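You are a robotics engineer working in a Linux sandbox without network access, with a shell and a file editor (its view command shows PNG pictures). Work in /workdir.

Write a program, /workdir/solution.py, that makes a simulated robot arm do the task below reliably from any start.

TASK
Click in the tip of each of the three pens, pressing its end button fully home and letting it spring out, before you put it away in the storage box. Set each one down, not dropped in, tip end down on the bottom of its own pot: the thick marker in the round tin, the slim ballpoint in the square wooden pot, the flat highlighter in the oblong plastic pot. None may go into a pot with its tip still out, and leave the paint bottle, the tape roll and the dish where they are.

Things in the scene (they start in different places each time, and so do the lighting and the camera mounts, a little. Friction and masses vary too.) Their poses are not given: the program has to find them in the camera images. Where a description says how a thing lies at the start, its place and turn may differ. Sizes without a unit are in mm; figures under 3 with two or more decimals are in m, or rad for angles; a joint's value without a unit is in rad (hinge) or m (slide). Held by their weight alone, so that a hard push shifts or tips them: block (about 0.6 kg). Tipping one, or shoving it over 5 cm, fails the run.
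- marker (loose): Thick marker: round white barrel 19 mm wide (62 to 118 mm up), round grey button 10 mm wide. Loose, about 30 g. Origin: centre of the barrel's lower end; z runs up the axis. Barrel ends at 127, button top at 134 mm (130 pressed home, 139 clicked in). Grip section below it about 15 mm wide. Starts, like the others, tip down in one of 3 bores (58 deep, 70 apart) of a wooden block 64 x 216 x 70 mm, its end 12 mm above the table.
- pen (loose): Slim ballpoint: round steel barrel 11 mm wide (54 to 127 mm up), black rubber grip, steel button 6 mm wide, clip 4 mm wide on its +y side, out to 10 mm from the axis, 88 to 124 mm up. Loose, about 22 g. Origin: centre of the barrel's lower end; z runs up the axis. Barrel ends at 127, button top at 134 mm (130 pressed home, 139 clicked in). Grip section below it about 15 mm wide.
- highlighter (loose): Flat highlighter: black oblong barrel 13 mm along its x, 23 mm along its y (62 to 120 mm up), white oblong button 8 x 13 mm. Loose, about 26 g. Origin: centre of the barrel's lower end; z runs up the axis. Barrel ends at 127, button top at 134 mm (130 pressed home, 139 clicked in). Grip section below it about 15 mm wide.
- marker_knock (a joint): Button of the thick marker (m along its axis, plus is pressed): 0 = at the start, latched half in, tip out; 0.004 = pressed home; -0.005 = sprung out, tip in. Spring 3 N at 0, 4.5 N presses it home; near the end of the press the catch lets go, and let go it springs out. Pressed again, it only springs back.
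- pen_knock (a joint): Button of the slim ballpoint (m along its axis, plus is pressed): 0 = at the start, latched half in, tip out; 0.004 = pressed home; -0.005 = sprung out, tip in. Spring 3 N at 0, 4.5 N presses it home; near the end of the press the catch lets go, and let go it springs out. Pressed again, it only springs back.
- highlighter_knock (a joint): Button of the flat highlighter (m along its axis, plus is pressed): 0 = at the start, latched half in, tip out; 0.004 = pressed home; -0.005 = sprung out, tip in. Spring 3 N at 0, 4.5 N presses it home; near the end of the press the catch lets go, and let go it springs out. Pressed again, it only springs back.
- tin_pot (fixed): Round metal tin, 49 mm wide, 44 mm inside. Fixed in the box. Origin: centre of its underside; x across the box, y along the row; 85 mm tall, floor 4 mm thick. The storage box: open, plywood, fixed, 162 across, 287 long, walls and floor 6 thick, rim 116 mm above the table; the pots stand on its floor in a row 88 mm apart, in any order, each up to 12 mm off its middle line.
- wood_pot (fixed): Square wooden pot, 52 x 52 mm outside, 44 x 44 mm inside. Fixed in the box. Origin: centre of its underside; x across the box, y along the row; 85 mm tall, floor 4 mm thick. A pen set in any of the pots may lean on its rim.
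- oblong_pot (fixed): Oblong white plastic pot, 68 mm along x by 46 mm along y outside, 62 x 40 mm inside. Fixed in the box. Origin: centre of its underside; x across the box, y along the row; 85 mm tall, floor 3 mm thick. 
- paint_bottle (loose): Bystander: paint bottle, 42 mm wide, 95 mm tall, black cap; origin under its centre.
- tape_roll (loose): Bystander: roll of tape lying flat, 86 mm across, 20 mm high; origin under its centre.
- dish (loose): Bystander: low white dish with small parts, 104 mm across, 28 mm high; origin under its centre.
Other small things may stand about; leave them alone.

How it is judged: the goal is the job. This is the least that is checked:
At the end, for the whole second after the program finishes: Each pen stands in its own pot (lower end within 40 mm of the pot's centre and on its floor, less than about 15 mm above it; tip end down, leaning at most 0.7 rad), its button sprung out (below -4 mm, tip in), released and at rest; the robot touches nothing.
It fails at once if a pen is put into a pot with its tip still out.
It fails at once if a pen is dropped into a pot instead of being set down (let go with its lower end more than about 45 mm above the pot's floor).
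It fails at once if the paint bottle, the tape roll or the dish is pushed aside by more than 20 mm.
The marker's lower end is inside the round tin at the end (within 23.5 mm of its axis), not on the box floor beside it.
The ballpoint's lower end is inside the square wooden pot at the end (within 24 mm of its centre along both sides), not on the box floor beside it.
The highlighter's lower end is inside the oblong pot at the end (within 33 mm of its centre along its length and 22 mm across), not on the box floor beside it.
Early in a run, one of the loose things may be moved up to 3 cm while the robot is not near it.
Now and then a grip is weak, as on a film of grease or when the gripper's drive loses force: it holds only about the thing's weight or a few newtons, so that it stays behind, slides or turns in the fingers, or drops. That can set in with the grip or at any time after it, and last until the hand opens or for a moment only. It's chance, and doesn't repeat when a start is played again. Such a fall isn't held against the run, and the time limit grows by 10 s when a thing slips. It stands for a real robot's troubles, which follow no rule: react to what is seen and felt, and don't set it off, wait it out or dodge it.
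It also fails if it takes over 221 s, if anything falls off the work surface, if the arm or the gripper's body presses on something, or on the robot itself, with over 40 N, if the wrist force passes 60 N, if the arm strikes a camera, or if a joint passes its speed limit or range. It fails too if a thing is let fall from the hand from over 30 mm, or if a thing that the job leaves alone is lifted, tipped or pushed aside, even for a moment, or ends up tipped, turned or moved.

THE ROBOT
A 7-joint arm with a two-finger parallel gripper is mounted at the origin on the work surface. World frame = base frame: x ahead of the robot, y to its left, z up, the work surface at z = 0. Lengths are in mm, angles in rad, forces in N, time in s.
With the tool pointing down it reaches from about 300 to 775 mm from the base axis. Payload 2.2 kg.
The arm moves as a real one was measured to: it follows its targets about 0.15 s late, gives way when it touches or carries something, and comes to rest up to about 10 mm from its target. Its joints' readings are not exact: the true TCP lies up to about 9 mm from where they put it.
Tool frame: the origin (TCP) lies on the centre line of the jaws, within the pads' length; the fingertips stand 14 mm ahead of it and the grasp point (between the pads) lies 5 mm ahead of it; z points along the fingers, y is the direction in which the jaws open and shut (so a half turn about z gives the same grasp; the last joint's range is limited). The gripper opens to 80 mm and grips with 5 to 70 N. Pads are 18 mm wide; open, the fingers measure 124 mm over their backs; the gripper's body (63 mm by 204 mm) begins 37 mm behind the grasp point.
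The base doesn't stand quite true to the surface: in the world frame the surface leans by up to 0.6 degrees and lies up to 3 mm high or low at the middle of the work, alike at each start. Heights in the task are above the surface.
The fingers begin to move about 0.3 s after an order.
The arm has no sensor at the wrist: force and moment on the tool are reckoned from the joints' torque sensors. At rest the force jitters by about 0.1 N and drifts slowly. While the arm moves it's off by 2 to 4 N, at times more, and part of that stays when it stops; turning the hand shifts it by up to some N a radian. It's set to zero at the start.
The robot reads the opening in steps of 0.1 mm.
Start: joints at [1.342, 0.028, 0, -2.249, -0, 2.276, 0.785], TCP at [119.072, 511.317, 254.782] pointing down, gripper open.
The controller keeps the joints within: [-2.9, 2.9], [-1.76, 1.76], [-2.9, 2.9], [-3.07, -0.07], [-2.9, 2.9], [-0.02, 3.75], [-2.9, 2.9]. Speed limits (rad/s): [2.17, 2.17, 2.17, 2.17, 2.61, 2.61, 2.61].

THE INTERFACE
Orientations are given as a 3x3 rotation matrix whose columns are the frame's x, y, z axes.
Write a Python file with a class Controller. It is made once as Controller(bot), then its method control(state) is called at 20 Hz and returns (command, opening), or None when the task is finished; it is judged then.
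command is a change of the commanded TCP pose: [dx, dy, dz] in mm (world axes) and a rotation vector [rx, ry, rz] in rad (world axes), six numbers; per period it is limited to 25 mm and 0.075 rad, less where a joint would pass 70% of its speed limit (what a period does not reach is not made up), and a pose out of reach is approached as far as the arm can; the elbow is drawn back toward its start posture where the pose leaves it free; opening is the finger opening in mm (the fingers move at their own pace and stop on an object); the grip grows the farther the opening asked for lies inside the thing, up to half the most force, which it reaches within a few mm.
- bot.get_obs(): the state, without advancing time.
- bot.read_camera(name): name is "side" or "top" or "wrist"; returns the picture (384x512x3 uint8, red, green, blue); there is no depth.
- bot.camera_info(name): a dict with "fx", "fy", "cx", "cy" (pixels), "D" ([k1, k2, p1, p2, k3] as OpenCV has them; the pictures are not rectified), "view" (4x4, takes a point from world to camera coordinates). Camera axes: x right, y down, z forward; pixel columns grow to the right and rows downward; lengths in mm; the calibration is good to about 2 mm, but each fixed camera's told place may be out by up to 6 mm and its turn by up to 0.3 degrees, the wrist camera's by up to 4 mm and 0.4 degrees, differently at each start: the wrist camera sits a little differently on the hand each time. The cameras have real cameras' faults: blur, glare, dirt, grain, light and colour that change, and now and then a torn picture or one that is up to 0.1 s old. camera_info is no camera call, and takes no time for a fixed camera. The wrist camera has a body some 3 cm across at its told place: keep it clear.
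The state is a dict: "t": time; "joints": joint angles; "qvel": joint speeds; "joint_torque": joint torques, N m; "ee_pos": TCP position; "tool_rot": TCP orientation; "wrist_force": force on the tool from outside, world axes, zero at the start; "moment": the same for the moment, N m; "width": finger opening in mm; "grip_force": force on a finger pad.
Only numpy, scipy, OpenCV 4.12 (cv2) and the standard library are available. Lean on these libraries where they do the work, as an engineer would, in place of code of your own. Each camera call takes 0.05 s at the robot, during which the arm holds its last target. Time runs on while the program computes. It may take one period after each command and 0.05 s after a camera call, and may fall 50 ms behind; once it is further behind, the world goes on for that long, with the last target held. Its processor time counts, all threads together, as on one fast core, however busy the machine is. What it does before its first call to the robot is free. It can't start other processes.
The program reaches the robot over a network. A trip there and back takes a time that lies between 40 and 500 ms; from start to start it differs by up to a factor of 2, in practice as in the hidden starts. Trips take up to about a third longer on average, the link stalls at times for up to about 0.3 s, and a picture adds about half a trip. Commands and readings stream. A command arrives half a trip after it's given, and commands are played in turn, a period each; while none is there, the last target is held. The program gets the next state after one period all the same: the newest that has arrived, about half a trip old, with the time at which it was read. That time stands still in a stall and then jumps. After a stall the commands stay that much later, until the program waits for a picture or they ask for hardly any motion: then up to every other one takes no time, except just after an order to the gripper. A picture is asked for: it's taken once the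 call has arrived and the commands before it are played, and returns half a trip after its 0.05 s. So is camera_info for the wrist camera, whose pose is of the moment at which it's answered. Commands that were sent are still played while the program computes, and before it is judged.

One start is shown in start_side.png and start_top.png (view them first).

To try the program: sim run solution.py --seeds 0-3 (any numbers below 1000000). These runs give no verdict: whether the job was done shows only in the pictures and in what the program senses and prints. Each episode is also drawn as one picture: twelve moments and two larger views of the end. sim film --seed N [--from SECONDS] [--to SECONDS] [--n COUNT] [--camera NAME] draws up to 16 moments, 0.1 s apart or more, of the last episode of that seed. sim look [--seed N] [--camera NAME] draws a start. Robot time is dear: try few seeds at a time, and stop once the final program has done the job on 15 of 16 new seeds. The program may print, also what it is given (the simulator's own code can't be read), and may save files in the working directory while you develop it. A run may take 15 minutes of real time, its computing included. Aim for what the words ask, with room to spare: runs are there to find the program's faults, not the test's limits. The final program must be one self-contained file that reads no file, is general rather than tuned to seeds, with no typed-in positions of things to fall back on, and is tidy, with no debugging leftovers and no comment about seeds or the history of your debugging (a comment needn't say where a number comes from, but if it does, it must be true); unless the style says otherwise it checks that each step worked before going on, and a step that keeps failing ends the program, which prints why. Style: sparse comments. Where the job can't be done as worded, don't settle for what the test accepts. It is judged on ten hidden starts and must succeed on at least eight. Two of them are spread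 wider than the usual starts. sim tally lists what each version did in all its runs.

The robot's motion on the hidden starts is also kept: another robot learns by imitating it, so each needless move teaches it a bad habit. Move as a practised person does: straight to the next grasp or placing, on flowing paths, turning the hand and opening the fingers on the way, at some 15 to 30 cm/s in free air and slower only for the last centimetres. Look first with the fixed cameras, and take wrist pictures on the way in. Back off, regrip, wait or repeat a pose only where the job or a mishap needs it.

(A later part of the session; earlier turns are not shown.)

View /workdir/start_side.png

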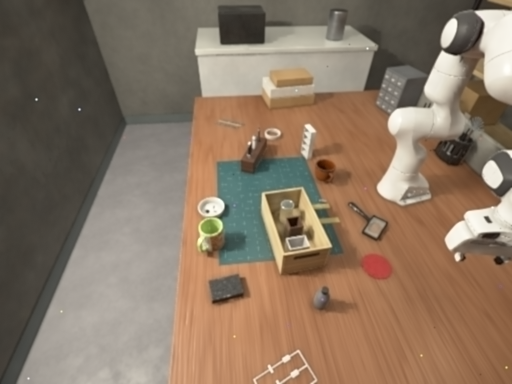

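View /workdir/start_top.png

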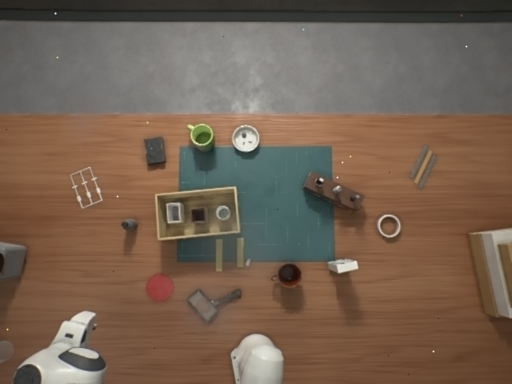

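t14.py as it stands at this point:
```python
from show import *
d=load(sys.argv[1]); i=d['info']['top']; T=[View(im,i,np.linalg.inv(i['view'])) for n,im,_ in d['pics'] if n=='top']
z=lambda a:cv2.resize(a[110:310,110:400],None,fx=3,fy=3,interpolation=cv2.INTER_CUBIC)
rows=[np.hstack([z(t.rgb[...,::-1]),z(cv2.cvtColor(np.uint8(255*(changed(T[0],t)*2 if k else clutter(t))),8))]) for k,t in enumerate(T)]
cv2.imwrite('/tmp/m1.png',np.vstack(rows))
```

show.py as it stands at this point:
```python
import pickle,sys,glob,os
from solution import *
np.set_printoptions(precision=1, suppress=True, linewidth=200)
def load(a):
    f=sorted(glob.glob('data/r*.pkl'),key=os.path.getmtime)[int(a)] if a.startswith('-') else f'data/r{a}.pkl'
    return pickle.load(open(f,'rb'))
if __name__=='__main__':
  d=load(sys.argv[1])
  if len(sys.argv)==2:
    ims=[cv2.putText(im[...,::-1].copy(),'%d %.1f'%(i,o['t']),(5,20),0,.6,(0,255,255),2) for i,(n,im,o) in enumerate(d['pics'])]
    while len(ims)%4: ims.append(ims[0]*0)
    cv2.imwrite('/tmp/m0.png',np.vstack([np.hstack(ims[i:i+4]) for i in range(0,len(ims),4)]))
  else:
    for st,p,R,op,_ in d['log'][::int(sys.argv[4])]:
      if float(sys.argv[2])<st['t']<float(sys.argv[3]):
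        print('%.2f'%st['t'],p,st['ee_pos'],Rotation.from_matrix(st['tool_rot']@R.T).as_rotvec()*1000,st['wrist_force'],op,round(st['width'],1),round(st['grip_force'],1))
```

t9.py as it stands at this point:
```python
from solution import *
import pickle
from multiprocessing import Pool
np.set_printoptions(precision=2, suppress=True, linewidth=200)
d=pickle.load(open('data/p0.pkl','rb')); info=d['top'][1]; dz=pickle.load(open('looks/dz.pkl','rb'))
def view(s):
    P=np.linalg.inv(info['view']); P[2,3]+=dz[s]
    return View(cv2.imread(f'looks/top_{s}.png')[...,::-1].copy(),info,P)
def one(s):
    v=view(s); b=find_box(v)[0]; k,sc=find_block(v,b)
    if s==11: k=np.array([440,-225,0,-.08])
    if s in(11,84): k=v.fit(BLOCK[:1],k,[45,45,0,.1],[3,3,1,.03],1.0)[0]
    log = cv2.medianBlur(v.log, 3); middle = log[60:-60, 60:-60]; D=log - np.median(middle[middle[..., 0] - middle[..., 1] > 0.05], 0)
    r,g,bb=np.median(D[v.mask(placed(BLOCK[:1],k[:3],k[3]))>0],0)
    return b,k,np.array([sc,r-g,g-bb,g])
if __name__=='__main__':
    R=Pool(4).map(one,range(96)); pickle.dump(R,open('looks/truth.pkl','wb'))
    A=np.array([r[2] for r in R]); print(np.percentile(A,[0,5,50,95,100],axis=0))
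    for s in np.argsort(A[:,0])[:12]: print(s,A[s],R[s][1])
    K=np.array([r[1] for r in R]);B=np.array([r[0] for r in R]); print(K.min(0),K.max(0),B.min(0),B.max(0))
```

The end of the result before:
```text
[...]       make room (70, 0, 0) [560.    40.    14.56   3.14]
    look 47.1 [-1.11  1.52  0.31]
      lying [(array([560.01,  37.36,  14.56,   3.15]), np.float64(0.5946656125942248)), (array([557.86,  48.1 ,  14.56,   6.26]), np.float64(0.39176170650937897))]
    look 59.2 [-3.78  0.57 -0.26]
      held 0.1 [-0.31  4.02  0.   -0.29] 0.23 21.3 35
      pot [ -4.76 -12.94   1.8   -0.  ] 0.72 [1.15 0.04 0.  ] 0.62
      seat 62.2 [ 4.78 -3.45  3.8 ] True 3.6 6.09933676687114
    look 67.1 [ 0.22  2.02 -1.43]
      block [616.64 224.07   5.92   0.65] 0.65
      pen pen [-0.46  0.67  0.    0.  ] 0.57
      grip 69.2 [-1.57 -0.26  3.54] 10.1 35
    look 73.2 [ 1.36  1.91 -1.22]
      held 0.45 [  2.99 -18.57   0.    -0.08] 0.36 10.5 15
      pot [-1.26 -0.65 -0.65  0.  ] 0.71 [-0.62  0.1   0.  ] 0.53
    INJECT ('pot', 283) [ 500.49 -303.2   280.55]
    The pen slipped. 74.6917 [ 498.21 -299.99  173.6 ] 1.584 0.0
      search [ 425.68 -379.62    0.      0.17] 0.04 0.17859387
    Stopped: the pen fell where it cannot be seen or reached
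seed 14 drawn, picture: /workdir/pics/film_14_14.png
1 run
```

```bash
cd /workdir; python3 t14.py -1; sim film --seed 14 --from 34 --to 66 --n 16 --camera side; sim film --seed 14 --from 48 --to 76 --n 16 --camera wrist; python3 show.py -1 68.5 74 3; python3 - <<'E'
import sys;sys.argv=['','']
from show import *
d=load('-1'); L=d['log']
for a,b in zip(L,L[1:]):
    if abs(a[0]['qvel']).max()>1.3 or (a[0]['wrist_force'][2]>9): print(round(a[0]['t'],1),a[0]['joints'],a[0]['qvel'],a[0]['wrist_force'])
E
```

View /tmp/m1.png

```text
picture: /workdir/pics/part_1_14.png
picture: /workdir/pics/part_2_14.png
68.65 [616.6 224.1 134.9] [616.  225.5 134.4] [-0.3 -3.2 -8.8] [ 1.1 -0.8  0.4] 0 42.0 0.0
68.78 [616.6 224.1 134.9] [615.9 225.4 134.2] [-0.1 -2.7 -8.6] [ 1.5 -0.9  0.8] 0 42.0 0.0
68.95 [616.6 224.1 134.9] [615.9 225.2 133.8] [ 0.  -1.7 -8.2] [ 1.1 -0.7  0.9] 0 28.8 0.0
69.08 [616.6 224.1 134.9] [615.8 225.3 133.6] [-0.1 -1.4 -8. ] [ 1.3 -0.6  0.9] 0 15.6 0.0
69.26 [616.6 224.1 136.2] [616.  225.5 133.4] [ 0.4 -2.3 -7.9] [ 0.7 -1.   2.9] 0 10.1 35.0
69.40 [616.6 224.1 144.6] [616.1 225.5 133.3] [ 0.7 -2.7 -8. ] [ 1.1 -0.9  2.1] 0 10.5 15.8
69.55 [616.6 224.1 162.5] [616.2 225.6 133.2] [ 0.9 -3.2 -7.9] [ 0.9 -1.   2.4] 0 10.5 15.0
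69.71 [616.6 224.1 185.6] [616.3 225.6 133.3] [ 0.8 -3.5 -7.9] [ 0.8 -0.4  0.3] 0 10.5 15.0
69.83 [616.6 224.1 209. ] [617.1 225.6 136.5] [ 1.  -7.5 -7.6] [ 0.5 -0.6 -1.9] 0 10.5 15.0
69.98 [616.6 224.1 232.4] [616.7 225.  152.8] [-1.7 -7.8 -7.8] [-0.1 -0.6 -2.8] 0 10.5 15.0
70.15 [616.2 221.9 255.8] [616.1 224.6 180.7] [-2.7 -8.  -6.2] [ 1.1  1.1 -1.6] 0 10.5 15.0
70.31 [612.9 207.3 276.1] [616.4 224.7 206. ] [-2.7 -6.1  8. ] [-0.   1.1 -1.3] 0 10.5 15.0
70.43 [606.1 176.2 287.5] [616.7 224.9 224.1] [-2.8 -5.1 38.7] [ 0.6  0.9 -2.4] 0 10.5 15.0
70.61 [597.3 136.2 290.2] [617.2 224.8 250.9] [-2.8 -4.7 77.9] [ 1.3  1.1 -1.4] 0 10.5 15.0
70.76 [588.4  95.6 289.9] [615.2 214.8 273.8] [ -6.3  -1.5 107.9] [ 0.2  2.3 -0.8] 0 10.5 15.0
70.91 [579.5  55.  289.6] [608.7 184.2 288.7] [ -8.7   4.  119.1] [ 1.5  1.6 -0.6] 0 10.5 15.0
71.04 [570.6  14.4 289.3] [599.  146.2 291.9] [ -6.7  10.6 122.4] [ 0.4 -0.1 -0.2] 0 10.5 15.0
71.20 [561.7 -26.1 289. ] [589.2 103.2 289.1] [ -1.2   4.5 118.9] [-0.5  0.8 -0.9] 0 10.5 15.0
71.36 [552.8 -66.7 288.6] [580.1  62.  288.3] [ -0.8   1.  116.9] [ 0.9  0.5 -0.7] 0 10.5 15.0
71.51 [ 543.9 -107.3  288.3] [571.2  21.5 288.8] [ -0.7  -0.4 116.4] [-0.1  2.4 -0.5] 0 10.5 15.0
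71.65 [ 535.  -147.8  288. ] [562.8 -16.9 288.7] [ -0.5  -0.9 118.2] [-0.6  0.7  0.4] 0 10.5 15.0
71.81 [ 526.1 -188.4  287.7] [553.6 -59.3 288.2] [ -0.6  -1.1 116. ] [ 0.2  1.  -1.3] 0 10.5 15.0
71.92 [ 517.2 -229.   287.4] [547.3 -88.3 288. ] [ -0.7  -1.3 127.2] [-0.   1.6 -1.1] 0 10.5 15.0
72.10 [ 508.7 -267.4  287.1] [ 536.4 -137.5  287.9] [ -0.8  -2.  116.2] [ 0.1  0.5 -0.8] 0 10.5 15.0
72.25 [ 503.1 -293.3  286.9] [ 525.6 -176.9  288.3] [ -0.3  -4.3 101.8] [ 0.3  2.6 -0.8] 0 10.5 15.0
72.38 [ 501.  -302.8  286.8] [ 519.4 -212.9  288.2] [-2.9 -7.5 75.4] [ 0.9  1.8 -1.2] 0 10.5 15.0
72.55 [ 500.9 -303.4  286.8] [ 510.9 -258.5  286.3] [-5.5 -5.3 31.2] [ 0.8 -1.1 -0.7] 0 10.5 15.0
73.41 [ 500.7 -303.3  284.2] [ 501.9 -302.   285.5] [ 2.7 -3.2 -8.8] [ 0.9  0.5 -0.1] 0 10.5 15.0
73.53 [ 499.8 -302.9  267.2] [ 502.1 -301.6  285.5] [ 2.9 -3.2 -8.1] [ 0.8  0.5 -1.1] 0 10.5 15.0
73.70 [ 498.9 -302.5  242.6] [ 502.2 -301.6  285.5] [ 2.9 -3.3 -7.9] [ 0.8  0.7 -0.8] 0 10.5 15.0
73.85 [ 498.8 -302.4  222.5] [ 502.1 -301.5  285.1] [ 3.3 -2.6 -8. ] [ 0.7  0.2 -0.3] 0 10.5 15.0
41.8 [ 0.   0.6  0.  -2.1 -0.   2.7 -0.7] [ 0.  0. -0.  0. -0.  0. -0.] [-7.5  0.5 20.1]
43.9 [ 0.   0.6  0.  -2.1 -0.   2.7 -0.7] [ 0.  -0.1  0.  -0.   0.  -0.1 -0. ] [-23.7  -1.   35.8]
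47.9 [ 0.1  0.2 -0.  -2.2  0.1  2.4 -0.1] [-0.2 -0.1  0.  -0.2  0.8  0.2 -1.3] [-0.1  2.7 -0.2]
48.0 [ 0.1  0.2 -0.  -2.2  0.1  2.4 -0.2] [-0.2 -0.1 -0.  -0.2  1.   0.2 -1.5] [-0.6  1.8 -0.5]
48.0 [ 0.1  0.2 -0.  -2.2  0.2  2.4 -0.3] [-0.3 -0.1  0.  -0.1  1.1  0.1 -1.7] [-1.1  2.2 -1.2]
48.1 [ 0.   0.2 -0.  -2.2  0.2  2.4 -0.4] [-0.3 -0.   0.1 -0.1  1.1  0.1 -1.7] [-0.3  1.7 -1.2]
48.1 [ 0.   0.2 -0.  -2.2  0.3  2.4 -0.4] [-0.3 -0.   0.1 -0.   1.  -0.  -1.6] [-0.3  0.4 -1.7]
48.2 [ 0.   0.2 -0.  -2.2  0.3  2.4 -0.5] [-0.3 -0.   0.1 -0.   1.   0.  -1.5] [-0.6  1.  -0.7]
48.2 [-0.   0.2  0.  -2.2  0.4  2.4 -0.6] [-0.3 -0.   0.1 -0.   0.9 -0.  -1.4] [ 0.6  0.9 -0.5]
48.3 [-0.   0.2  0.  -2.2  0.4  2.4 -0.7] [-0.3 -0.   0.1 -0.   0.8 -0.2 -1.3] [-1.   1.7  0.1]
48.3 [-0.   0.2  0.  -2.2  0.5  2.4 -0.7] [-0.3  0.   0.1  0.   0.8 -0.3 -1.3] [0.7 0.  0.4]
48.4 [-0.1  0.2  0.  -2.2  0.5  2.3 -0.8] [-0.3  0.1  0.1  0.1  0.8 -0.3 -1.3] [-0.8  1.5  0.1]
57.8 [-0.4  0.1  0.3 -2.1  0.2  2.2 -0.3] [ 0.2 -0.1 -0.1 -0.  -0.8 -0.   1.3] [ 0.3  1.7 -1.3]
57.8 [-0.3  0.1  0.3 -2.1  0.2  2.2 -0.3] [ 0.2 -0.1 -0.2  0.  -0.8 -0.   1.4] [-0.6  2.4 -1.5]
57.9 [-0.3  0.1  0.3 -2.1  0.2  2.2 -0.2] [ 0.1 -0.1 -0.2 -0.  -0.8  0.   1.4] [-1.   2.4 -1.3]
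```

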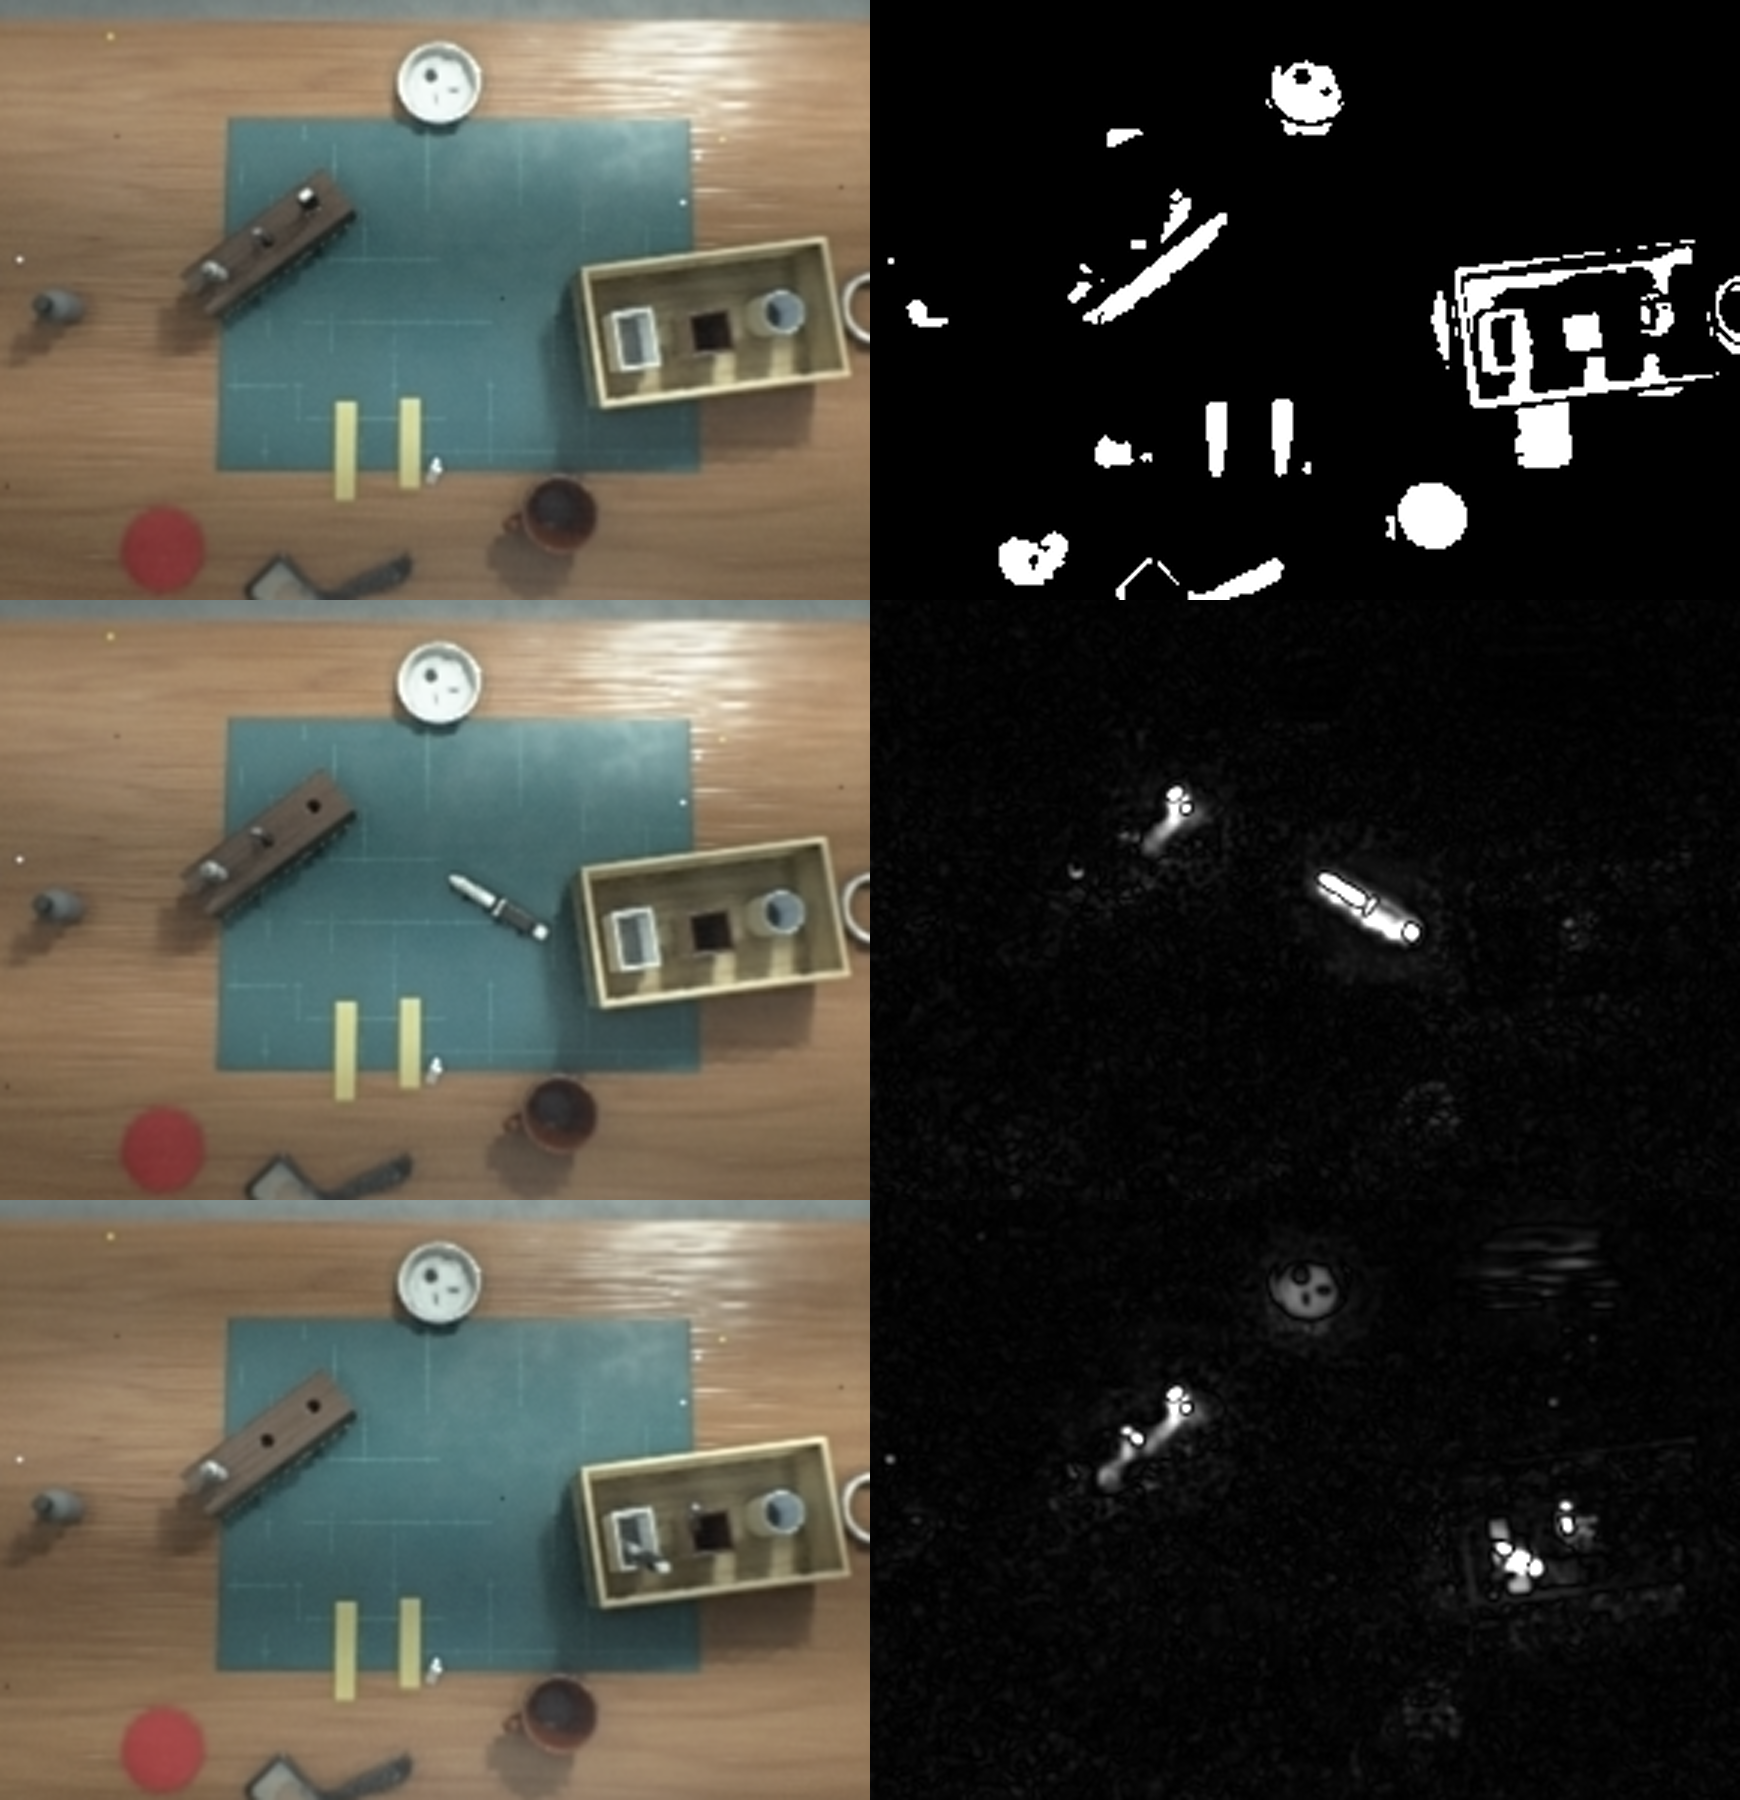

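View /workdir/pics/part_2_14.png

View /workdir/pics/part_1_14.png

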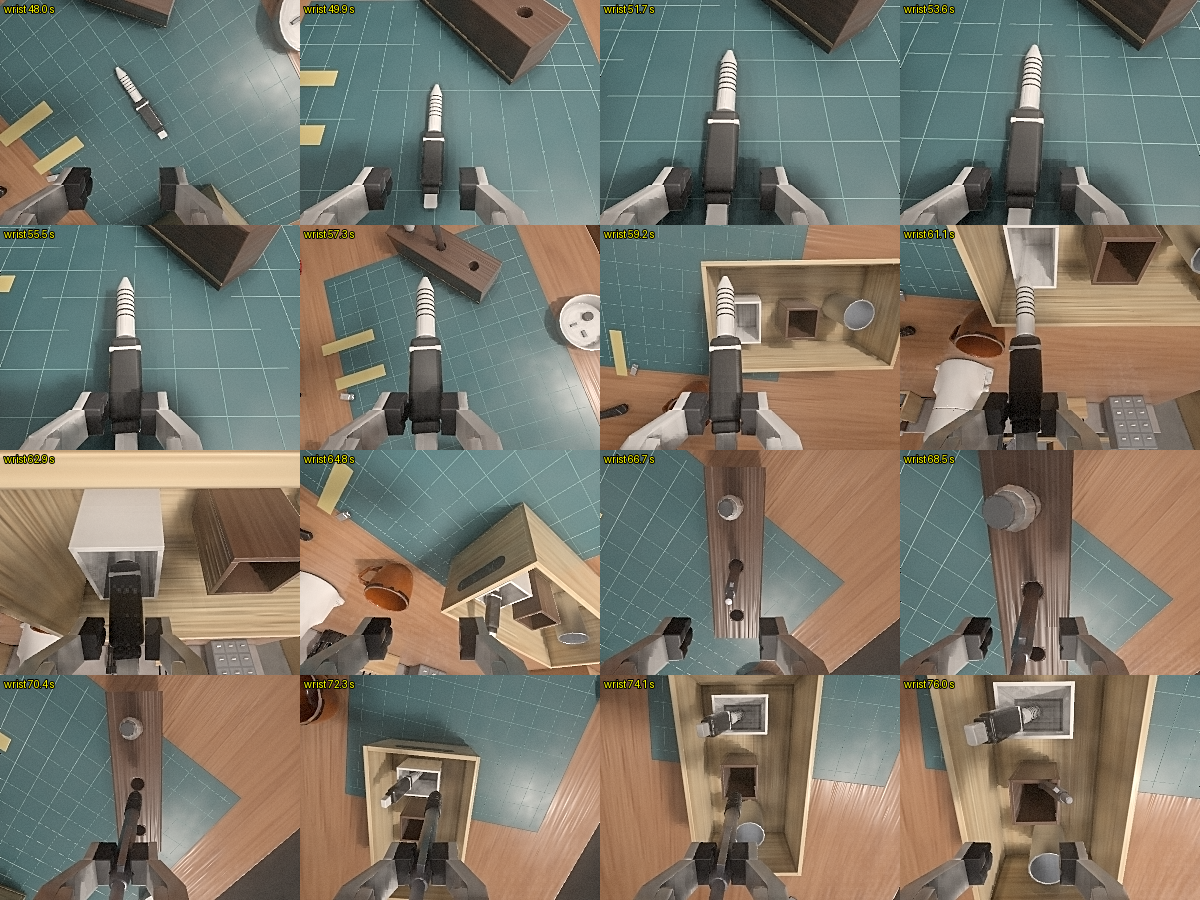

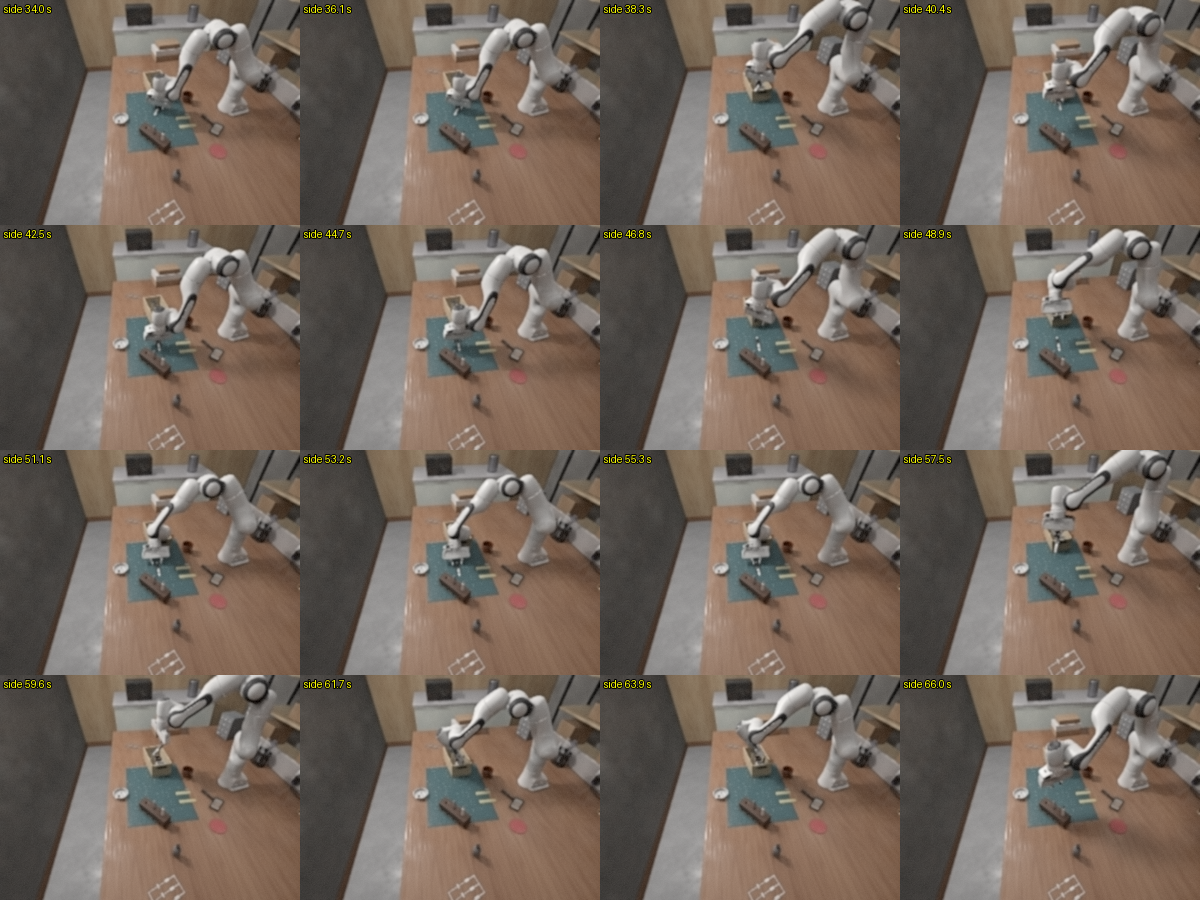

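```bash
cd /workdir; cat > t15.py <<'E'
from show import *
import io,contextlib
np.set_printoptions(precision=2)
# pen-present score for filled and empty bores, seen from the hover over each pen
for r in ('110945109','112193277','108183127','112393417'):
    d=load(r); c=Controller.__new__(Controller); c.lens=d['info']['wrist']; c.mount=d['mount']
    top=View(d['pics'][0][1],d['info']['top'],np.linalg.inv(d['info']['top']['view'])); c.box,_=find_box(top); c.block,_=find_block(top,c.box,[]); c.standing={}; c.clicked=set(PENS)
    for _,im,s in d['pics'][2:]:
        if s['width']>30:
            hand=frame(s['ee_pos'],s['tool_rot']); v=View(im,c.lens,hand@c.mount); v.hidden[-22:]=1; v=v.without(carried(finger_solids(s['width']),hand))
            with contextlib.redirect_stdout(io.StringIO()): c.fit_block(v,39,9)
    print(r,[[round(float(v.fit(pen_parts(n)[:-1],[*bore(c.block,i),c.block[3]],[2,2,0,.8*(n=='highlighter')],[1,1,1,.1],1.0)[1]),2) for n in PENS] for i in range(3)],[round((bore(c.block,i)-s['ee_pos'])@s['tool_rot'][:,0]) for i in range(3)])
d=load('221829102'); i=d['info']['side']; v=View(d['pics'][2][1],i,np.linalg.inv(i['view'])); i=d['info']['top']; t=View(d['pics'][1][1],i,np.linalg.inv(i['view']))
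r=optimize.least_squares(lambda p:np.r_[v.project(p)-[307,124],t.project(p)-[345,269]],[300,-300,100]); print('rack top',r.x,r.fun)
E
python3 t15.py; cat solution.py | sed -n '/^class Arm/,$p'
```

```text
110945109 [[0.47, 0.38, 0.61], [0.18, 0.15, 0.16], [-0.0, -0.0, -0.0]] [-303, -233, -163]
112193277 [[0.55, 0.22, 0.39], [0.21, 0.15, 0.16], [0.82, 0.34, 0.46]] [429, 499, 568]
108183127 [[0.28, 0.46, 0.35], [0.21, 0.26, 0.16], [-0.0, -0.0, -0.0]] [-433, -363, -293]
112393417 [[0.68, 0.51, 0.59], [0.38, 0.26, 0.26], [0.38, 0.41, 0.34]] [352, 422, 492]
rack top [ 329.94 -289.02  166.82] [ 0.75  0.11  0.16 -0.51]
class Arm:
    """Blended paths, led by a model of the arm's springs and friction so that it stays on them."""

    LINKS = ((0, 0.333, 0), (0, 0, -1), (0, 0.316, 1), (0.0825, 0, 1), (-0.0825, 0.384, -1), (0, 0, 1), (0.088, 0, 1))
    RANGE = np.array([[-2.9, -1.76, -2.9, -3.07, -2.9, -0.02, -2.9], [2.9, 1.76, 2.9, -0.07, 2.9, 3.75, 2.9]])
    JOINT_SPRING = np.diag([40, 30, 50, 25, 35, 25, 10])
    JOINT_DAMPER = np.diag([7, 6, 5, 7, 3.6, 2.6, 1.3])
    FRICTION = np.array([0.9, 1.35, 0.65, 0.55, 0.9, 0.75, 0.35])
    DROOP = np.array([0, -0.55, 0, 0.15, 0, 0.07, 0])

    def __init__(self, state):
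        self.pos, self.rot = state["ee_pos"].copy(), state["tool_rot"].copy()
        self.sent = self.pos, self.rot
        self.joints, self.rates, self.rub = state["joints"].copy(), np.zeros(7), np.zeros(7)
        self.sag, self.push, self.velocity = np.zeros(3), 0.0, np.zeros(6)
        self.opening = 80

    def jacobians(self):
        """Of the TCP, the flange and the elbow, in metres."""
        link, axes, origins = np.eye(4), [], []
        for (a, d, twist), q in zip(self.LINKS, self.joints):
            tip = Rotation.from_rotvec([twist * np.pi / 2, 0, 0]).as_matrix()
            link = link @ frame([a, 0, 0] + d * tip[:, 2], tip @ rot_z(q))
            axes.append(link[:3, 2])
            origins.append(link[:3, 3])
        axes, origins = np.array(axes), np.array(origins)
        tcp, flange, elbow = (np.cross(axes, p - origins).T for p in
                              (origins[6] + 0.2056 * axes[6], origins[6] + 0.107 * axes[6], origins[3]))
        return np.r_[tcp, axes.T], flange, elbow * (np.arange(7) < 3)

    def step(self, change):
        self.velocity = change
        self.pos, self.rot = self.pos + change[:3], turned(self.rot, change[3:])
        jac, flange, elbow = self.jacobians()
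        to_mm = np.array([1000, 1000, 1000, 1, 1, 1])
        drift = -0.65 * PERIOD * self.joints * (np.arange(7) == 2)
        rates = (drift + np.linalg.pinv(jac) @ (change / to_mm - jac @ drift)) / PERIOD
        self.joints = self.joints + rates * PERIOD
        self.rub = np.clip(self.rub + rates * PERIOD / 0.003, -1, 1)
        shift, spin = flange.T @ flange, jac[3:].T @ jac[3:]
        torque = (self.FRICTION * self.rub + self.DROOP - self.push * jac[2]
                  + (self.JOINT_DAMPER + 37 * shift + 2 * spin) @ rates
                  + (8 * elbow.T @ elbow + 3.5 * shift) @ (rates - self.rates) / PERIOD)
        self.rates = rates
        lead = to_mm * (jac @ np.linalg.solve(self.JOINT_SPRING + 580 * shift + 11.5 * spin, torque))
        move = self.pos + lead[:3] - self.sag - self.sent[0]
        turn = turn_between(self.sent[1], turned(self.rot, lead[3:]))
        move, turn = (v * min(1, most / (np.linalg.norm(v) + 1e-9)) for v, most in ((move, 22), (turn, 0.065)))
        self.sent = self.sent[0] + move, turned(self.sent[1], turn)
        return np.r_[move, turn], self.opening

    def resync(self, state):
        """At rest: an error beyond what friction explains is put down to sag."""
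        error = state["ee_pos"] - self.pos
        excess = error - np.clip(error, -3.5, 3.5)
        self.pos, self.sag, self.joints = self.pos + excess, self.sag + excess, state["joints"].copy()

    def can_run(self, *legs):
        model = copy.copy(self)
        return all(abs(model.rates).max() < 1.5 and (np.diff([self.RANGE[0], model.joints, self.RANGE[1]], axis=0) > 0.08).all()
                   for _ in model.move(*legs))

    def hold(self, seconds):
        for _ in range(round(seconds / PERIOD)):
            yield self.step(np.zeros(6))

    def brake(self):
        for change in np.outer(np.linspace(1, 0, 8)[1:], self.velocity):
            yield self.step(change)

    def move(self, *legs, opening=None, early=0.3):
        """Run the legs; a new opening is ordered so many seconds before the end."""
        pos, rot, push, end, plan = self.pos, self.rot, self.push, 0, []
        for leg in legs:
            goal = rot if leg.rot is None else leg.rot
            turn = turn_between(rot, goal)
            length = np.linalg.norm(leg.pos - pos)
            cruise = max(length / leg.speed, np.linalg.norm(turn) / 0.9)
            ramp_up = np.sin(np.linspace(0, np.pi, 12 if length > 50 else 8)[1:-1])
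            share = np.convolve(np.ones(int(cruise / PERIOD) + 1), ramp_up)
            start = max(end - round(leg.overlap / PERIOD), 0)
            plan.append((start, share / share.sum(), np.r_[leg.pos - pos, turn, leg.push - push]))
            pos, rot, push, end = leg.pos, goal, leg.push, max(end, start + len(share))
        changes = np.zeros((end, 7))
        for start, share, total in plan:
            changes[start:start + len(share)] += np.outer(share, total)
        for i, change in enumerate(changes):
            if opening is not None and (end - i) * PERIOD <= early:
                self.opening = opening
            self.push += change[6]
            yield self.step(change[:6])


class Controller:
    def __init__(self, bot):
        self.bot = bot
        self.state = bot.get_obs()
        self.arm = Arm(self.state)
        self.start = Leg(self.arm.pos, self.arm.rot, 280, 0.5)
        self.felt = []
        self.standing, self.clicked = {}, set()
        self.steps = self.job()

    def control(self, state):
        self.state = state
        self.felt.append([*state["ee_pos"], state["grip_force"]])
        try:
            return next(self.steps, None)
        except Failure as why:
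            print("Stopped:", why)
            return None

    def job(self):
        self.survey()
        self.calibrate()
        yield from self.find_pens()
        names = sorted(PENS, key=lambda n: np.linalg.norm(self.on_pen(n, 0) - self.box[:3]))
        yield from self.click(names[::-1])
        for name in names:
            yield from self.put_away(name)
        yield from self.arm.move(*self.withdrawal())
        print("All three pens are clicked in and put away.")

    def put_away(self, name):
        for _ in range(TRIES + 1):
            try:
                if name in self.standing:
                    lift = yield from self.take(name)
                elif (lying := (yield from self.search(name))) is None:
                    return
                else:
                    lift = yield from self.pick_up(name, lying)
                yield from self.holding(self.arm.move(*lift, self.viewpoint(name)))
                yield from self.set_down(name)
                self.standing.pop(name, None)
                return
            except Slipped:
                print(f"The {name} slipped.", self.state["t"], self.state["ee_pos"], self.state["width"], self.state["grip_force"])
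                if name in self.standing and np.linalg.norm((self.state["ee_pos"] - self.on_pen(name, 0))[:2]) > 25:
                    del self.standing[name]
                self.arm.opening = OPEN
                yield from self.arm.brake()
        raise Failure(f"the {name} keeps slipping")

    # Seeing

    def picture(self, camera):
        info = self.bot.camera_info(camera)
        return View(self.bot.read_camera(camera), info, np.linalg.inv(info["view"]))

    def survey(self):
        for _ in range(TRIES):
            self.top = self.picture("top")
            self.box, seen = find_box(self.top)
            self.pots, lead = find_pots(self.top, self.box)
            print("survey", self.box, round(seen, 2), list(self.pots), round(lead, 2))
            if seen > 0.05 and lead > 0.1:
                self.pots_from_top = self.pots
                return
        raise Failure("cannot make out the box and its pots")

    def calibrate(self):
        """Time the link, and correct the wrist camera's told place from where it sees the pads."""
        for _ in range(TRIES):
            self.lens = self.bot.camera_info("wrist")
            s = self.bot.get_obs()
            self.mount = np.linalg.inv(self.lens["view"] @ frame(s["ee_pos"], s["tool_rot"]))
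            view, pads = View(self.bot.read_camera("wrist"), self.lens, self.mount), pad_faces(80)
            self.lag = self.bot.get_obs()["t"] - s["t"]
            pose, _ = view.fit(pads, [-1, 0, -1, 0], [6, 6, 6, 0], [1, 1, 1.5, 1], 2.0, True)
            pose, seen = view.fit(pads, pose, [2, 2, 2, 0], [0.5, 0.5, 0.5, 1], 1.0, True)
            print("calibrate", pose, round(seen, 2), "lag", round(self.lag, 2))
            if seen > 0.35:
                self.mount[:3, 3] -= pose[:3]
                return
        raise Failure("cannot see the fingers in the wrist camera")

    def look(self, hide_fingers=True):
        yield from self.arm.hold(0.15)
        rgb = self.bot.read_camera("wrist")
        self.state = s = self.bot.get_obs()
        print("look", round(s["t"], 1), s["ee_pos"] - self.arm.pos)
        self.arm.resync(s)
        self.hand = frame(s["ee_pos"], s["tool_rot"])
        view = View(rgb, self.lens, self.hand @ self.mount)
        view.hidden[-22:] = 1  # the gripper's body
        return view.without(carried(finger_solids(s["width"]), self.hand)) if hide_fingers else view

    def fit_block(self, view, reach, depth):
        pens = [placed(pen_parts(name, BUTTON_OUT if name in self.clicked else BUTTON_START), bore(np.zeros(4), i))
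                for name, i in self.standing.items()]
        parts = sum(pens, []) + BLOCK
        pose, _ = view.fit(parts, self.block, [reach, reach, 0, 0.2], [3, 3, 1, 0.04], 3.0)
        pose, _ = view.fit(parts, pose, [4, 4, depth, 0.03], [2, 2, 3, 0.015], 2.0)
        pose, seen = view.fit(parts, pose, [1, 1, 2, 0.01], [1, 1, 2, 0.01], 1.0)
        print("  block", pose, round(seen, 2))
        if seen > 0.42:
            self.block = pose
        return seen > 0.42

    def find_pens(self):
        ruled_out = []
        for _ in range(TRIES):
            self.block, seen = find_block(self.top, self.box, ruled_out)
            print("block", self.block, round(seen, 2))
            ruled_out.append(self.block)
            for reach in (39, 69):
                rot = across(self.block)
                yield from self.arm.move(Leg(self.block[:3] - 10 * rot[:, 0] + 245 * UP, rot))
                view = yield from self.look()
                if self.fit_block(view, reach, 15):
                    order, lead = name_pens(view, self.block)
                    print(order, round(lead, 2))
                    self.standing = {name: i for i, name in enumerate(order)}
                    if lead > 0.1 and self.fit_block(view, 6, 9):
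                        return
                    self.standing = {}
        raise Failure("cannot find the block with its three pens")

    def fit_held(self, view, name):
        """Follow a pen that has plainly slid or turned between the pads."""
        jaws, axis = np.array([0, 1, 0]), self.held[:3, 2]
        pivot = frame(GRASP_POINT * UP, np.c_[np.cross(axis, jaws), axis, jaws])
        held = np.linalg.inv(pivot) @ self.held
        view, parts = view.within(self.hand @ pivot), carried(pen_parts(name, whole=True), held)
        _, unmoved = view.fit(parts, np.zeros(4), [1.5, 3, 0, 0.02], [1.5, 3, 1, 0.02], 1.0)
        pose, _ = view.fit(parts, [0, -8, 0, 0], [4, 14, 0, 0.3], [2, 2, 1, 0.03], 2.0)
        pose, moved = view.fit(parts, pose, [2, 2, 0, 0.03], [1, 1, 1, 0.015], 1.0)
        print("  held", round(unmoved, 2), pose, round(moved, 2), round(self.state["width"], 1), round(self.state["grip_force"]))
        if unmoved < 0.33 and moved > unmoved + 0.15:
            self.held = pivot @ frame(pose[:3], rot_z(pose[3])) @ held

    def fit_pot(self, view, name):
        view = view.without(carried(finger_solids(self.state["width"]) + carried(pen_parts(name, whole=True), self.held), self.hand))
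        from_box = np.linalg.inv(frame(self.box[:3], rot_z(self.box[3])))
        parts = BOX + [p for n, pos in self.pots.items() for p in carried(placed(POTS[n], pos, self.box[3]), from_box)]
        box, _ = view.fit(parts, self.box, [27, 27, 0, 0.04], [3, 3, 1, 0.02], 3.0, True)
        box, whole = view.fit(parts, box, [4, 4, 12, 0.02], [2, 2, 3, 0.01], 1.5, True)
        shift = frame(box[:3], rot_z(box[3])) @ from_box
        pots = dict(zip(self.pots, carried(self.pots.values(), shift)))
        pot, seen = view.fit(POTS[name], [*pots[name], box[3]], [7, 7, 0, 0], [1, 1, 1, 1], 1.0, True)
        print("  pot", box - self.box, round(whole, 2), pot[:3] - pots[name], round(seen, 2))
        if whole < 0.3 or seen < 0.3:
            return False
        self.box, self.pots = box, {**pots, name: pot[:3]}
        return True

    # Feeling

    def wait(self, done, seconds):
        for _ in range(round(seconds / PERIOD)):
            if done(self.state):
                return True
            yield from self.arm.hold(PERIOD)
        return False

    def bear_down(self, done, excess, most):
        """Push ever harder until done, so slowly that the link's lag adds only about excess newtons."""
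        last, count = None, 0
        while count < 2 and self.arm.push < most:
            if self.state["t"] != last:
                last, count = self.state["t"], count + 1 if done(self.state) else 0
                self.arm.push += PERIOD * excess / max(self.lag, 0.35)
            yield from self.arm.hold(PERIOD)
        return count == 2

    def holding(self, steps):
        for command in steps:
            yield command
            if self.state["width"] < 3:
                raise Slipped

    # Acting

    def on_pen(self, name, height):
        return bore(self.block, self.standing[name]) + height * UP

    def click(self, names):
        """Press each button just home with the shut fingertips; one forced far past home can jam."""
        arm, legs = self.arm, []
        rot = across(self.block)
        arm.opening, self.felt = 0, []
        for name in names:
            home = self.on_pen(name, BUTTON_HOME + PRESS_FACE)
            yield from arm.move(*legs, Leg(home + 22 * UP, rot, 170, 0.2), Leg(home + UP, None, 45, 0.2, 2.5))
            rest = self.state["wrist_force"][2]
            yield from self.bear_down(lambda s: s["grip_force"] > 2.65 or s["wrist_force"][2] > rest + 9, 2.2, 16)
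            legs = [Leg(home + 10 * UP, None, 20), Leg(home + 22 * UP, None, 60, 0.3)]
        yield from arm.move(*legs, Leg(self.on_pen(names[-1], 182), None, 80, 0.3), opening=OPEN)
        yield from self.wait(lambda s: s["ee_pos"][2] > home[2] + 14, 1.5)
        self.clicked |= {name for name in names if self.sprang_out(name)}

    def sprang_out(self, name):
        """A freed button follows the fingertips up for 9 mm, a latched one for 4."""
        felt = np.array(self.felt)
        felt = felt[np.linalg.norm(felt[:, :3] - self.on_pen(name, BUTTON_HOME + PRESS_FACE), axis=1) < 20]
        if not len(felt):
            return False
        height, force = felt[felt[:, 2].argmin():, 2:].T
        height = height - height[0]
        print("  click", name, felt[felt[:, 2].argmin(), :3] - self.on_pen(name, BUTTON_HOME + PRESS_FACE), "max %.1f" % felt[:, 3].max(), " ".join("%.1f:%.1f" % zf for zf in zip(height, force) if 1 < zf[0] < 13))
        followed = height[force > 0.2].max(initial=0)
        readings_lost = followed > 2.5 and not ((height > followed) & (height < 8)).any()
        return felt[:, 3].max() > 2.5 and (followed > 5.5 or readings_lost)

    def withdrawal(self):
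        """The leg that lifts the fingers clear of the pens' tops, if they are not already."""
        rise = self.block[2] + 215 - self.arm.pos[2]
        return [Leg(self.arm.pos + rise * UP, None, 200)] if rise > 35 else []

    def take(self, name):
        """Grip a pen that stands in the block. Gives the legs that draw it out."""
        arm = self.arm
        for attempt in range(TRIES + 1):
            hover = self.on_pen(name, 182)
            if np.linalg.norm(hover - arm.pos) > 10:
                yield from arm.move(*self.withdrawal(), Leg(hover, across(self.block), 280, 0.45))
            view = yield from self.look()
            if not self.fit_block(view, 39, 3):
                trouble = "cannot see the block"
            elif name in self.clicked:
                break
            elif attempt < TRIES:
                trouble = f"the {name}'s button does not spring out"
                yield from self.click([name])
        else:
            raise Failure(trouble)
        foot, yaw = self.on_pen(name, 0), self.block[3]
        pose, seen = view.fit(pen_parts(name), [*foot, yaw], [2, 2, 0, 0.8 * (name == "highlighter")], [1, 1, 1, 0.1], 1.0)
        print("  pen", name, pose - [*foot, yaw], round(seen, 2))
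        if seen < 0.25:
            del self.standing[name]
            raise Slipped
        yield from arm.move(Leg(self.on_pen(name, 175), across(pose)), Leg(foot + (HOLD_AT + GRASP_POINT) * UP, None, 100, 0.3),
                            opening=0, early=0.15)
        yield from self.grip(BARREL[name] - 3, BARREL[name] + 5)
        offset = self.state["tool_rot"].T @ (foot + HOLD_AT * UP - self.state["ee_pos"])
        print("  grip", round(self.state["t"], 1), offset, round(self.state["width"], 1), round(self.state["grip_force"]))
        self.held = frame(offset * [1, 0, 1] + HOLD_AT * UP, UPRIGHT)
        self.stance = across(self.box) @ UPRIGHT
        return [Leg(arm.pos + (CARRY - BORE_FLOOR) * UP, None, 160)]

    def grip(self, least, most):
        firm = yield from self.wait(lambda s: s["grip_force"] > 10 or s["width"] < 3, 1.2 + 2 * self.lag)
        if not (firm and least < self.state["width"] < most):
            raise Slipped

    def viewpoint(self, name):
        yaw = heading(self.over_pot(name, CARRY).rot[:, 0])
        return Leg(self.pots[name] + (CARRY + HOLD_AT + GRASP_POINT) * UP, hand_at(yaw), 280, 0.55)

    def over_pot(self, name, height, speed=140, overlap=0.0, push=0.0):
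        """The leg that stands the held pen in line with its pot, lower end at this height."""
        foot = self.pots[name] + height * UP - 40 * self.stance[:, 2] * [1, 1, 0]
        hand = frame(foot, self.stance) @ np.linalg.inv(self.held)
        return Leg(hand[:3, 3], hand[:3, :3], speed, overlap, push)

    def insertion(self, name):
        mouth = self.over_pot(name, POT_RIM + 45)
        blend = 0.4 if mouth.rot[2, 2] < -0.99 else 0.0
        return [mouth, self.over_pot(name, POT_FLOOR + 12, 140, blend), self.over_pot(name, POT_FLOOR + 1, 40, 0.3, 1.5)]

    def set_down(self, name):
        arm = self.arm
        for _ in range(TRIES):
            view = yield from self.look(hide_fingers=False)
            if self.state["width"] < 3:
                raise Slipped
            self.fit_held(view, name)
            if not self.fit_pot(view, name):
                continue
            rest = self.state["wrist_force"][2]
            yield from self.holding(arm.move(*self.insertion(name)))
            touched = yield from self.bear_down(lambda s: s["wrist_force"][2] > rest + 3.5 or s["width"] < 3, 4, 20)
            foot = frame(self.state["ee_pos"], self.state["tool_rot"]) @ self.held[:, 3]
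            print("  seat", round(self.state["t"], 1), foot[:3] - self.pots[name] - POT_FLOOR * UP, touched, round(arm.push, 1), self.state["wrist_force"][2] - rest)
            if foot[2] < self.pots[name][2] + POT_FLOOR + 12:
                arm.opening, gripped = OPEN, self.state["width"]
                yield from arm.move(Leg(arm.pos))
                if not (yield from self.wait(lambda s: s["width"] > gripped + 4, 3)):
                    raise Failure("the fingers do not open")
                return
            yield from self.holding(arm.move(self.over_pot(name, CARRY), self.viewpoint(name)._replace(overlap=0)))
        raise Failure(f"cannot get the {name} into its pot")

    # After a fall

    def search(self, name):
        """Compare the top picture with the first one. None if the pen fell into its own pot."""
        arm = self.arm
        bend = Leg(np.array([450, max(arm.pos[1], 200), self.start.pos[2]]), hand_at(1.0), 280, 0.4)
        yield from arm.move(*self.withdrawal(), bend, self.start)
        yield from arm.hold(0.2)
        top = self.picture("top")
        change, self.clutter = changed(self.top, top), clutter(self.top)
        mouth = top.plane(change, self.pots_from_top[name] + POT_RIM * UP, 0, (18, 18), 3)[0]
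        known = (placed([np.r_[rect(70, 220, 70), rect(30, 170, 155)]], self.block[:3], self.block[3])
                 + placed([np.r_[rect(162, 287, 0), rect(162, 287, 155)]], self.box[:3], self.box[3]))
        guess, streak = search_table(top, change * (1 - top.mask(known)), 7, np.radians(np.arange(-90, 90, 4)), streak_score)
        print("  search", guess, round(streak, 2), np.percentile(mouth, 85))
        if np.percentile(mouth, 85) > 0.25:
            print(f"The {name} fell into its own pot.")
            return None
        if streak < 0.1:
            raise Failure(f"the {name} fell where it cannot be seen or reached")
        return guess

    def has_room(self, hand, pen=()):
        """Whether the gripper's body, the fingers and any pen fit at this low pose."""
        body = np.mgrid[-32:33:16, -102:103:12, -110:-31:13].reshape(3, -1).T
        fingers = np.mgrid[-10:11:10, -45:46:15, -30:15:11].reshape(3, -1).T
        camera = self.mount[:3, 3] + np.mgrid[-20:21:20, -20:21:20, -20:21:20].reshape(3, -1).T
        pts = np.concatenate([*carried([body, fingers, camera], hand), *pen])
        in_box = ~outside(pts, self.box, (89, 151)) & (pts[:, 2] < BOX_RIM + 10)
        in_block = ~outside(pts, self.block, (40, 116)) & (pts[:, 2] < (160 if self.standing else 80))
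        elsewhere = (pts[:, 2] < 100) & outside(pts, self.box, (105, 167)) & outside(pts, self.block, (56, 132))
        cluttered = sample(self.clutter, self.top.project(pts * [1, 1, 0.5])[None])[0] * elsewhere
        return not in_box.any() and not in_block.any() and cluttered.sum() < 5

    def can_get(self, hand, pen=()):
        return self.has_room(hand, pen) and self.arm.can_run(level_over(hand[:3, 3]), *descent(hand))

    def touch_table(self, hand):
        yield from self.arm.move(*descent(hand))
        yield from self.arm.hold(self.lag)
        rest = self.state["wrist_force"][2]
        yield from self.bear_down(lambda s: s["wrist_force"][2] > rest + 3, 3, 14)

    def pinch(self, hand):
        yield from self.touch_table(hand)
        yield from self.arm.move(Leg(self.arm.pos + UP), opening=0)
        yield from self.grip(8, 27)
        return [Leg(self.arm.pos + 230 * UP, None, 160), level_over(self.arm.pos, 285)]

    def make_room(self, name, lying):
        """Move a fallen pen to the nearest place where the tilted hand can take it."""
        grips = itertools.product((70, 45, 95, 25), (0, 0.4, -0.4), (0, np.pi))
        grip = next((g for g in grips if self.can_get(low_grip(lying, *g))), None)
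        places = [np.array([x, y, lying[2], yaw]) for x in range(440, 661, 40) for y in range(-320, 321, 40)
                  for yaw in np.arange(8) * np.pi / 4]
        places.sort(key=lambda p: np.linalg.norm((p - lying)[:2]) - 40 * np.cos(p[3] - lying[3]))
        margins = [[x, y, 0, 0] for x, y in ((20, 20), (20, -20), (-20, 20), (-20, -20))]
        place = grip and next((p for p in places
                               if all(self.has_room(low_grip(p + m, *ASLANT)) for m in margins)
                               and self.can_get(low_grip(p, *grip), carried(pen_parts(name, whole=True), lying_frame(p)))
                               and self.can_get(low_grip(p, *ASLANT))), None)
        print("  make room", grip, place)
        if place is None:
            raise Failure(f"the {name} lies where the hand cannot get at it")
        lift = yield from self.pinch(low_grip(lying, *grip))
        yield from self.holding(self.arm.move(lift[0], level_over(place, 240)))
        yield from self.holding(self.touch_table(low_grip(place, *grip)))
        self.arm.opening = OPEN
        yield from self.wait(lambda s: s["width"] > OPEN - 8, 3)
        yield from self.arm.move(Leg(self.arm.pos + 190 * UP, None, 200))
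        return place

    def pick_up(self, name, guess):
        """Grip a lying pen with the hand tilted, so that the opposite tilt stands it up."""
        for _ in range(TRIES):
            yield from self.arm.move(level_over(guess))
            lying, seen = fit_lying((yield from self.look()), name, [*guess[:2], self.block[2] + LYING_AXIS, guess[3]])
            if seen < 0.3:
                continue
            hand = low_grip(lying, *ASLANT)
            if self.can_get(hand):
                break
            guess = yield from self.make_room(name, lying)
        else:
            raise Failure(f"cannot pick up the fallen {name}")
        self.held = np.linalg.inv(hand) @ lying_frame(lying)
        for yaw in self.box[3] + np.array([np.pi, 0, 2.6, -2.6, 0.5, -0.5]):
            self.stance = hand_at(yaw, 0.14 - np.pi / 4) @ self.held[:3, :3]
            if self.arm.can_run(self.viewpoint(name), *self.insertion(name)):
                return (yield from self.pinch(hand))
        raise Failure(f"cannot reach the pot with the {name} held aslant")
```

```bash
cd /workdir; cat > t16.py <<'E'
from t9 import *
T=pickle.load(open('looks/truth.pkl','rb')); out=[]
for s in range(96):
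    v=view(s); box,k,_=T[s]
    p,g=v.plane(v.log,[320,-290,167],0,(70,90),2); m=(p[...,2]-np.median(p[...,2])>.5)&(p[...,0]-p[...,2]<.25)
    if m.sum()<120: continue
    pts=g[m]; best=[]
    for pose,f in ((k,bore),(box,slot)):
        for i in range(3):
            q=abs((pts-f(pose,i))@rot_z(pose[3]))[:,:2]-[102,32]; best.append(np.percentile(np.linalg.norm(np.maximum(q,0),axis=1),3))
    out.append((round(min(best)),s,int(np.argmin(best))))
print(len(out),sorted(out)[:15])
E
python3 t16.py
```

```text
54 [(44, 0, 0), (71, 23, 0), (72, 36, 0), (72, 42, 0), (73, 48, 0), (74, 25, 0), (75, 6, 0), (82, 57, 0), (90, 43, 1), (97, 10, 0), (98, 41, 0), (99, 8, 0), (102, 17, 0), (111, 40, 3), (115, 46, 0)]
```

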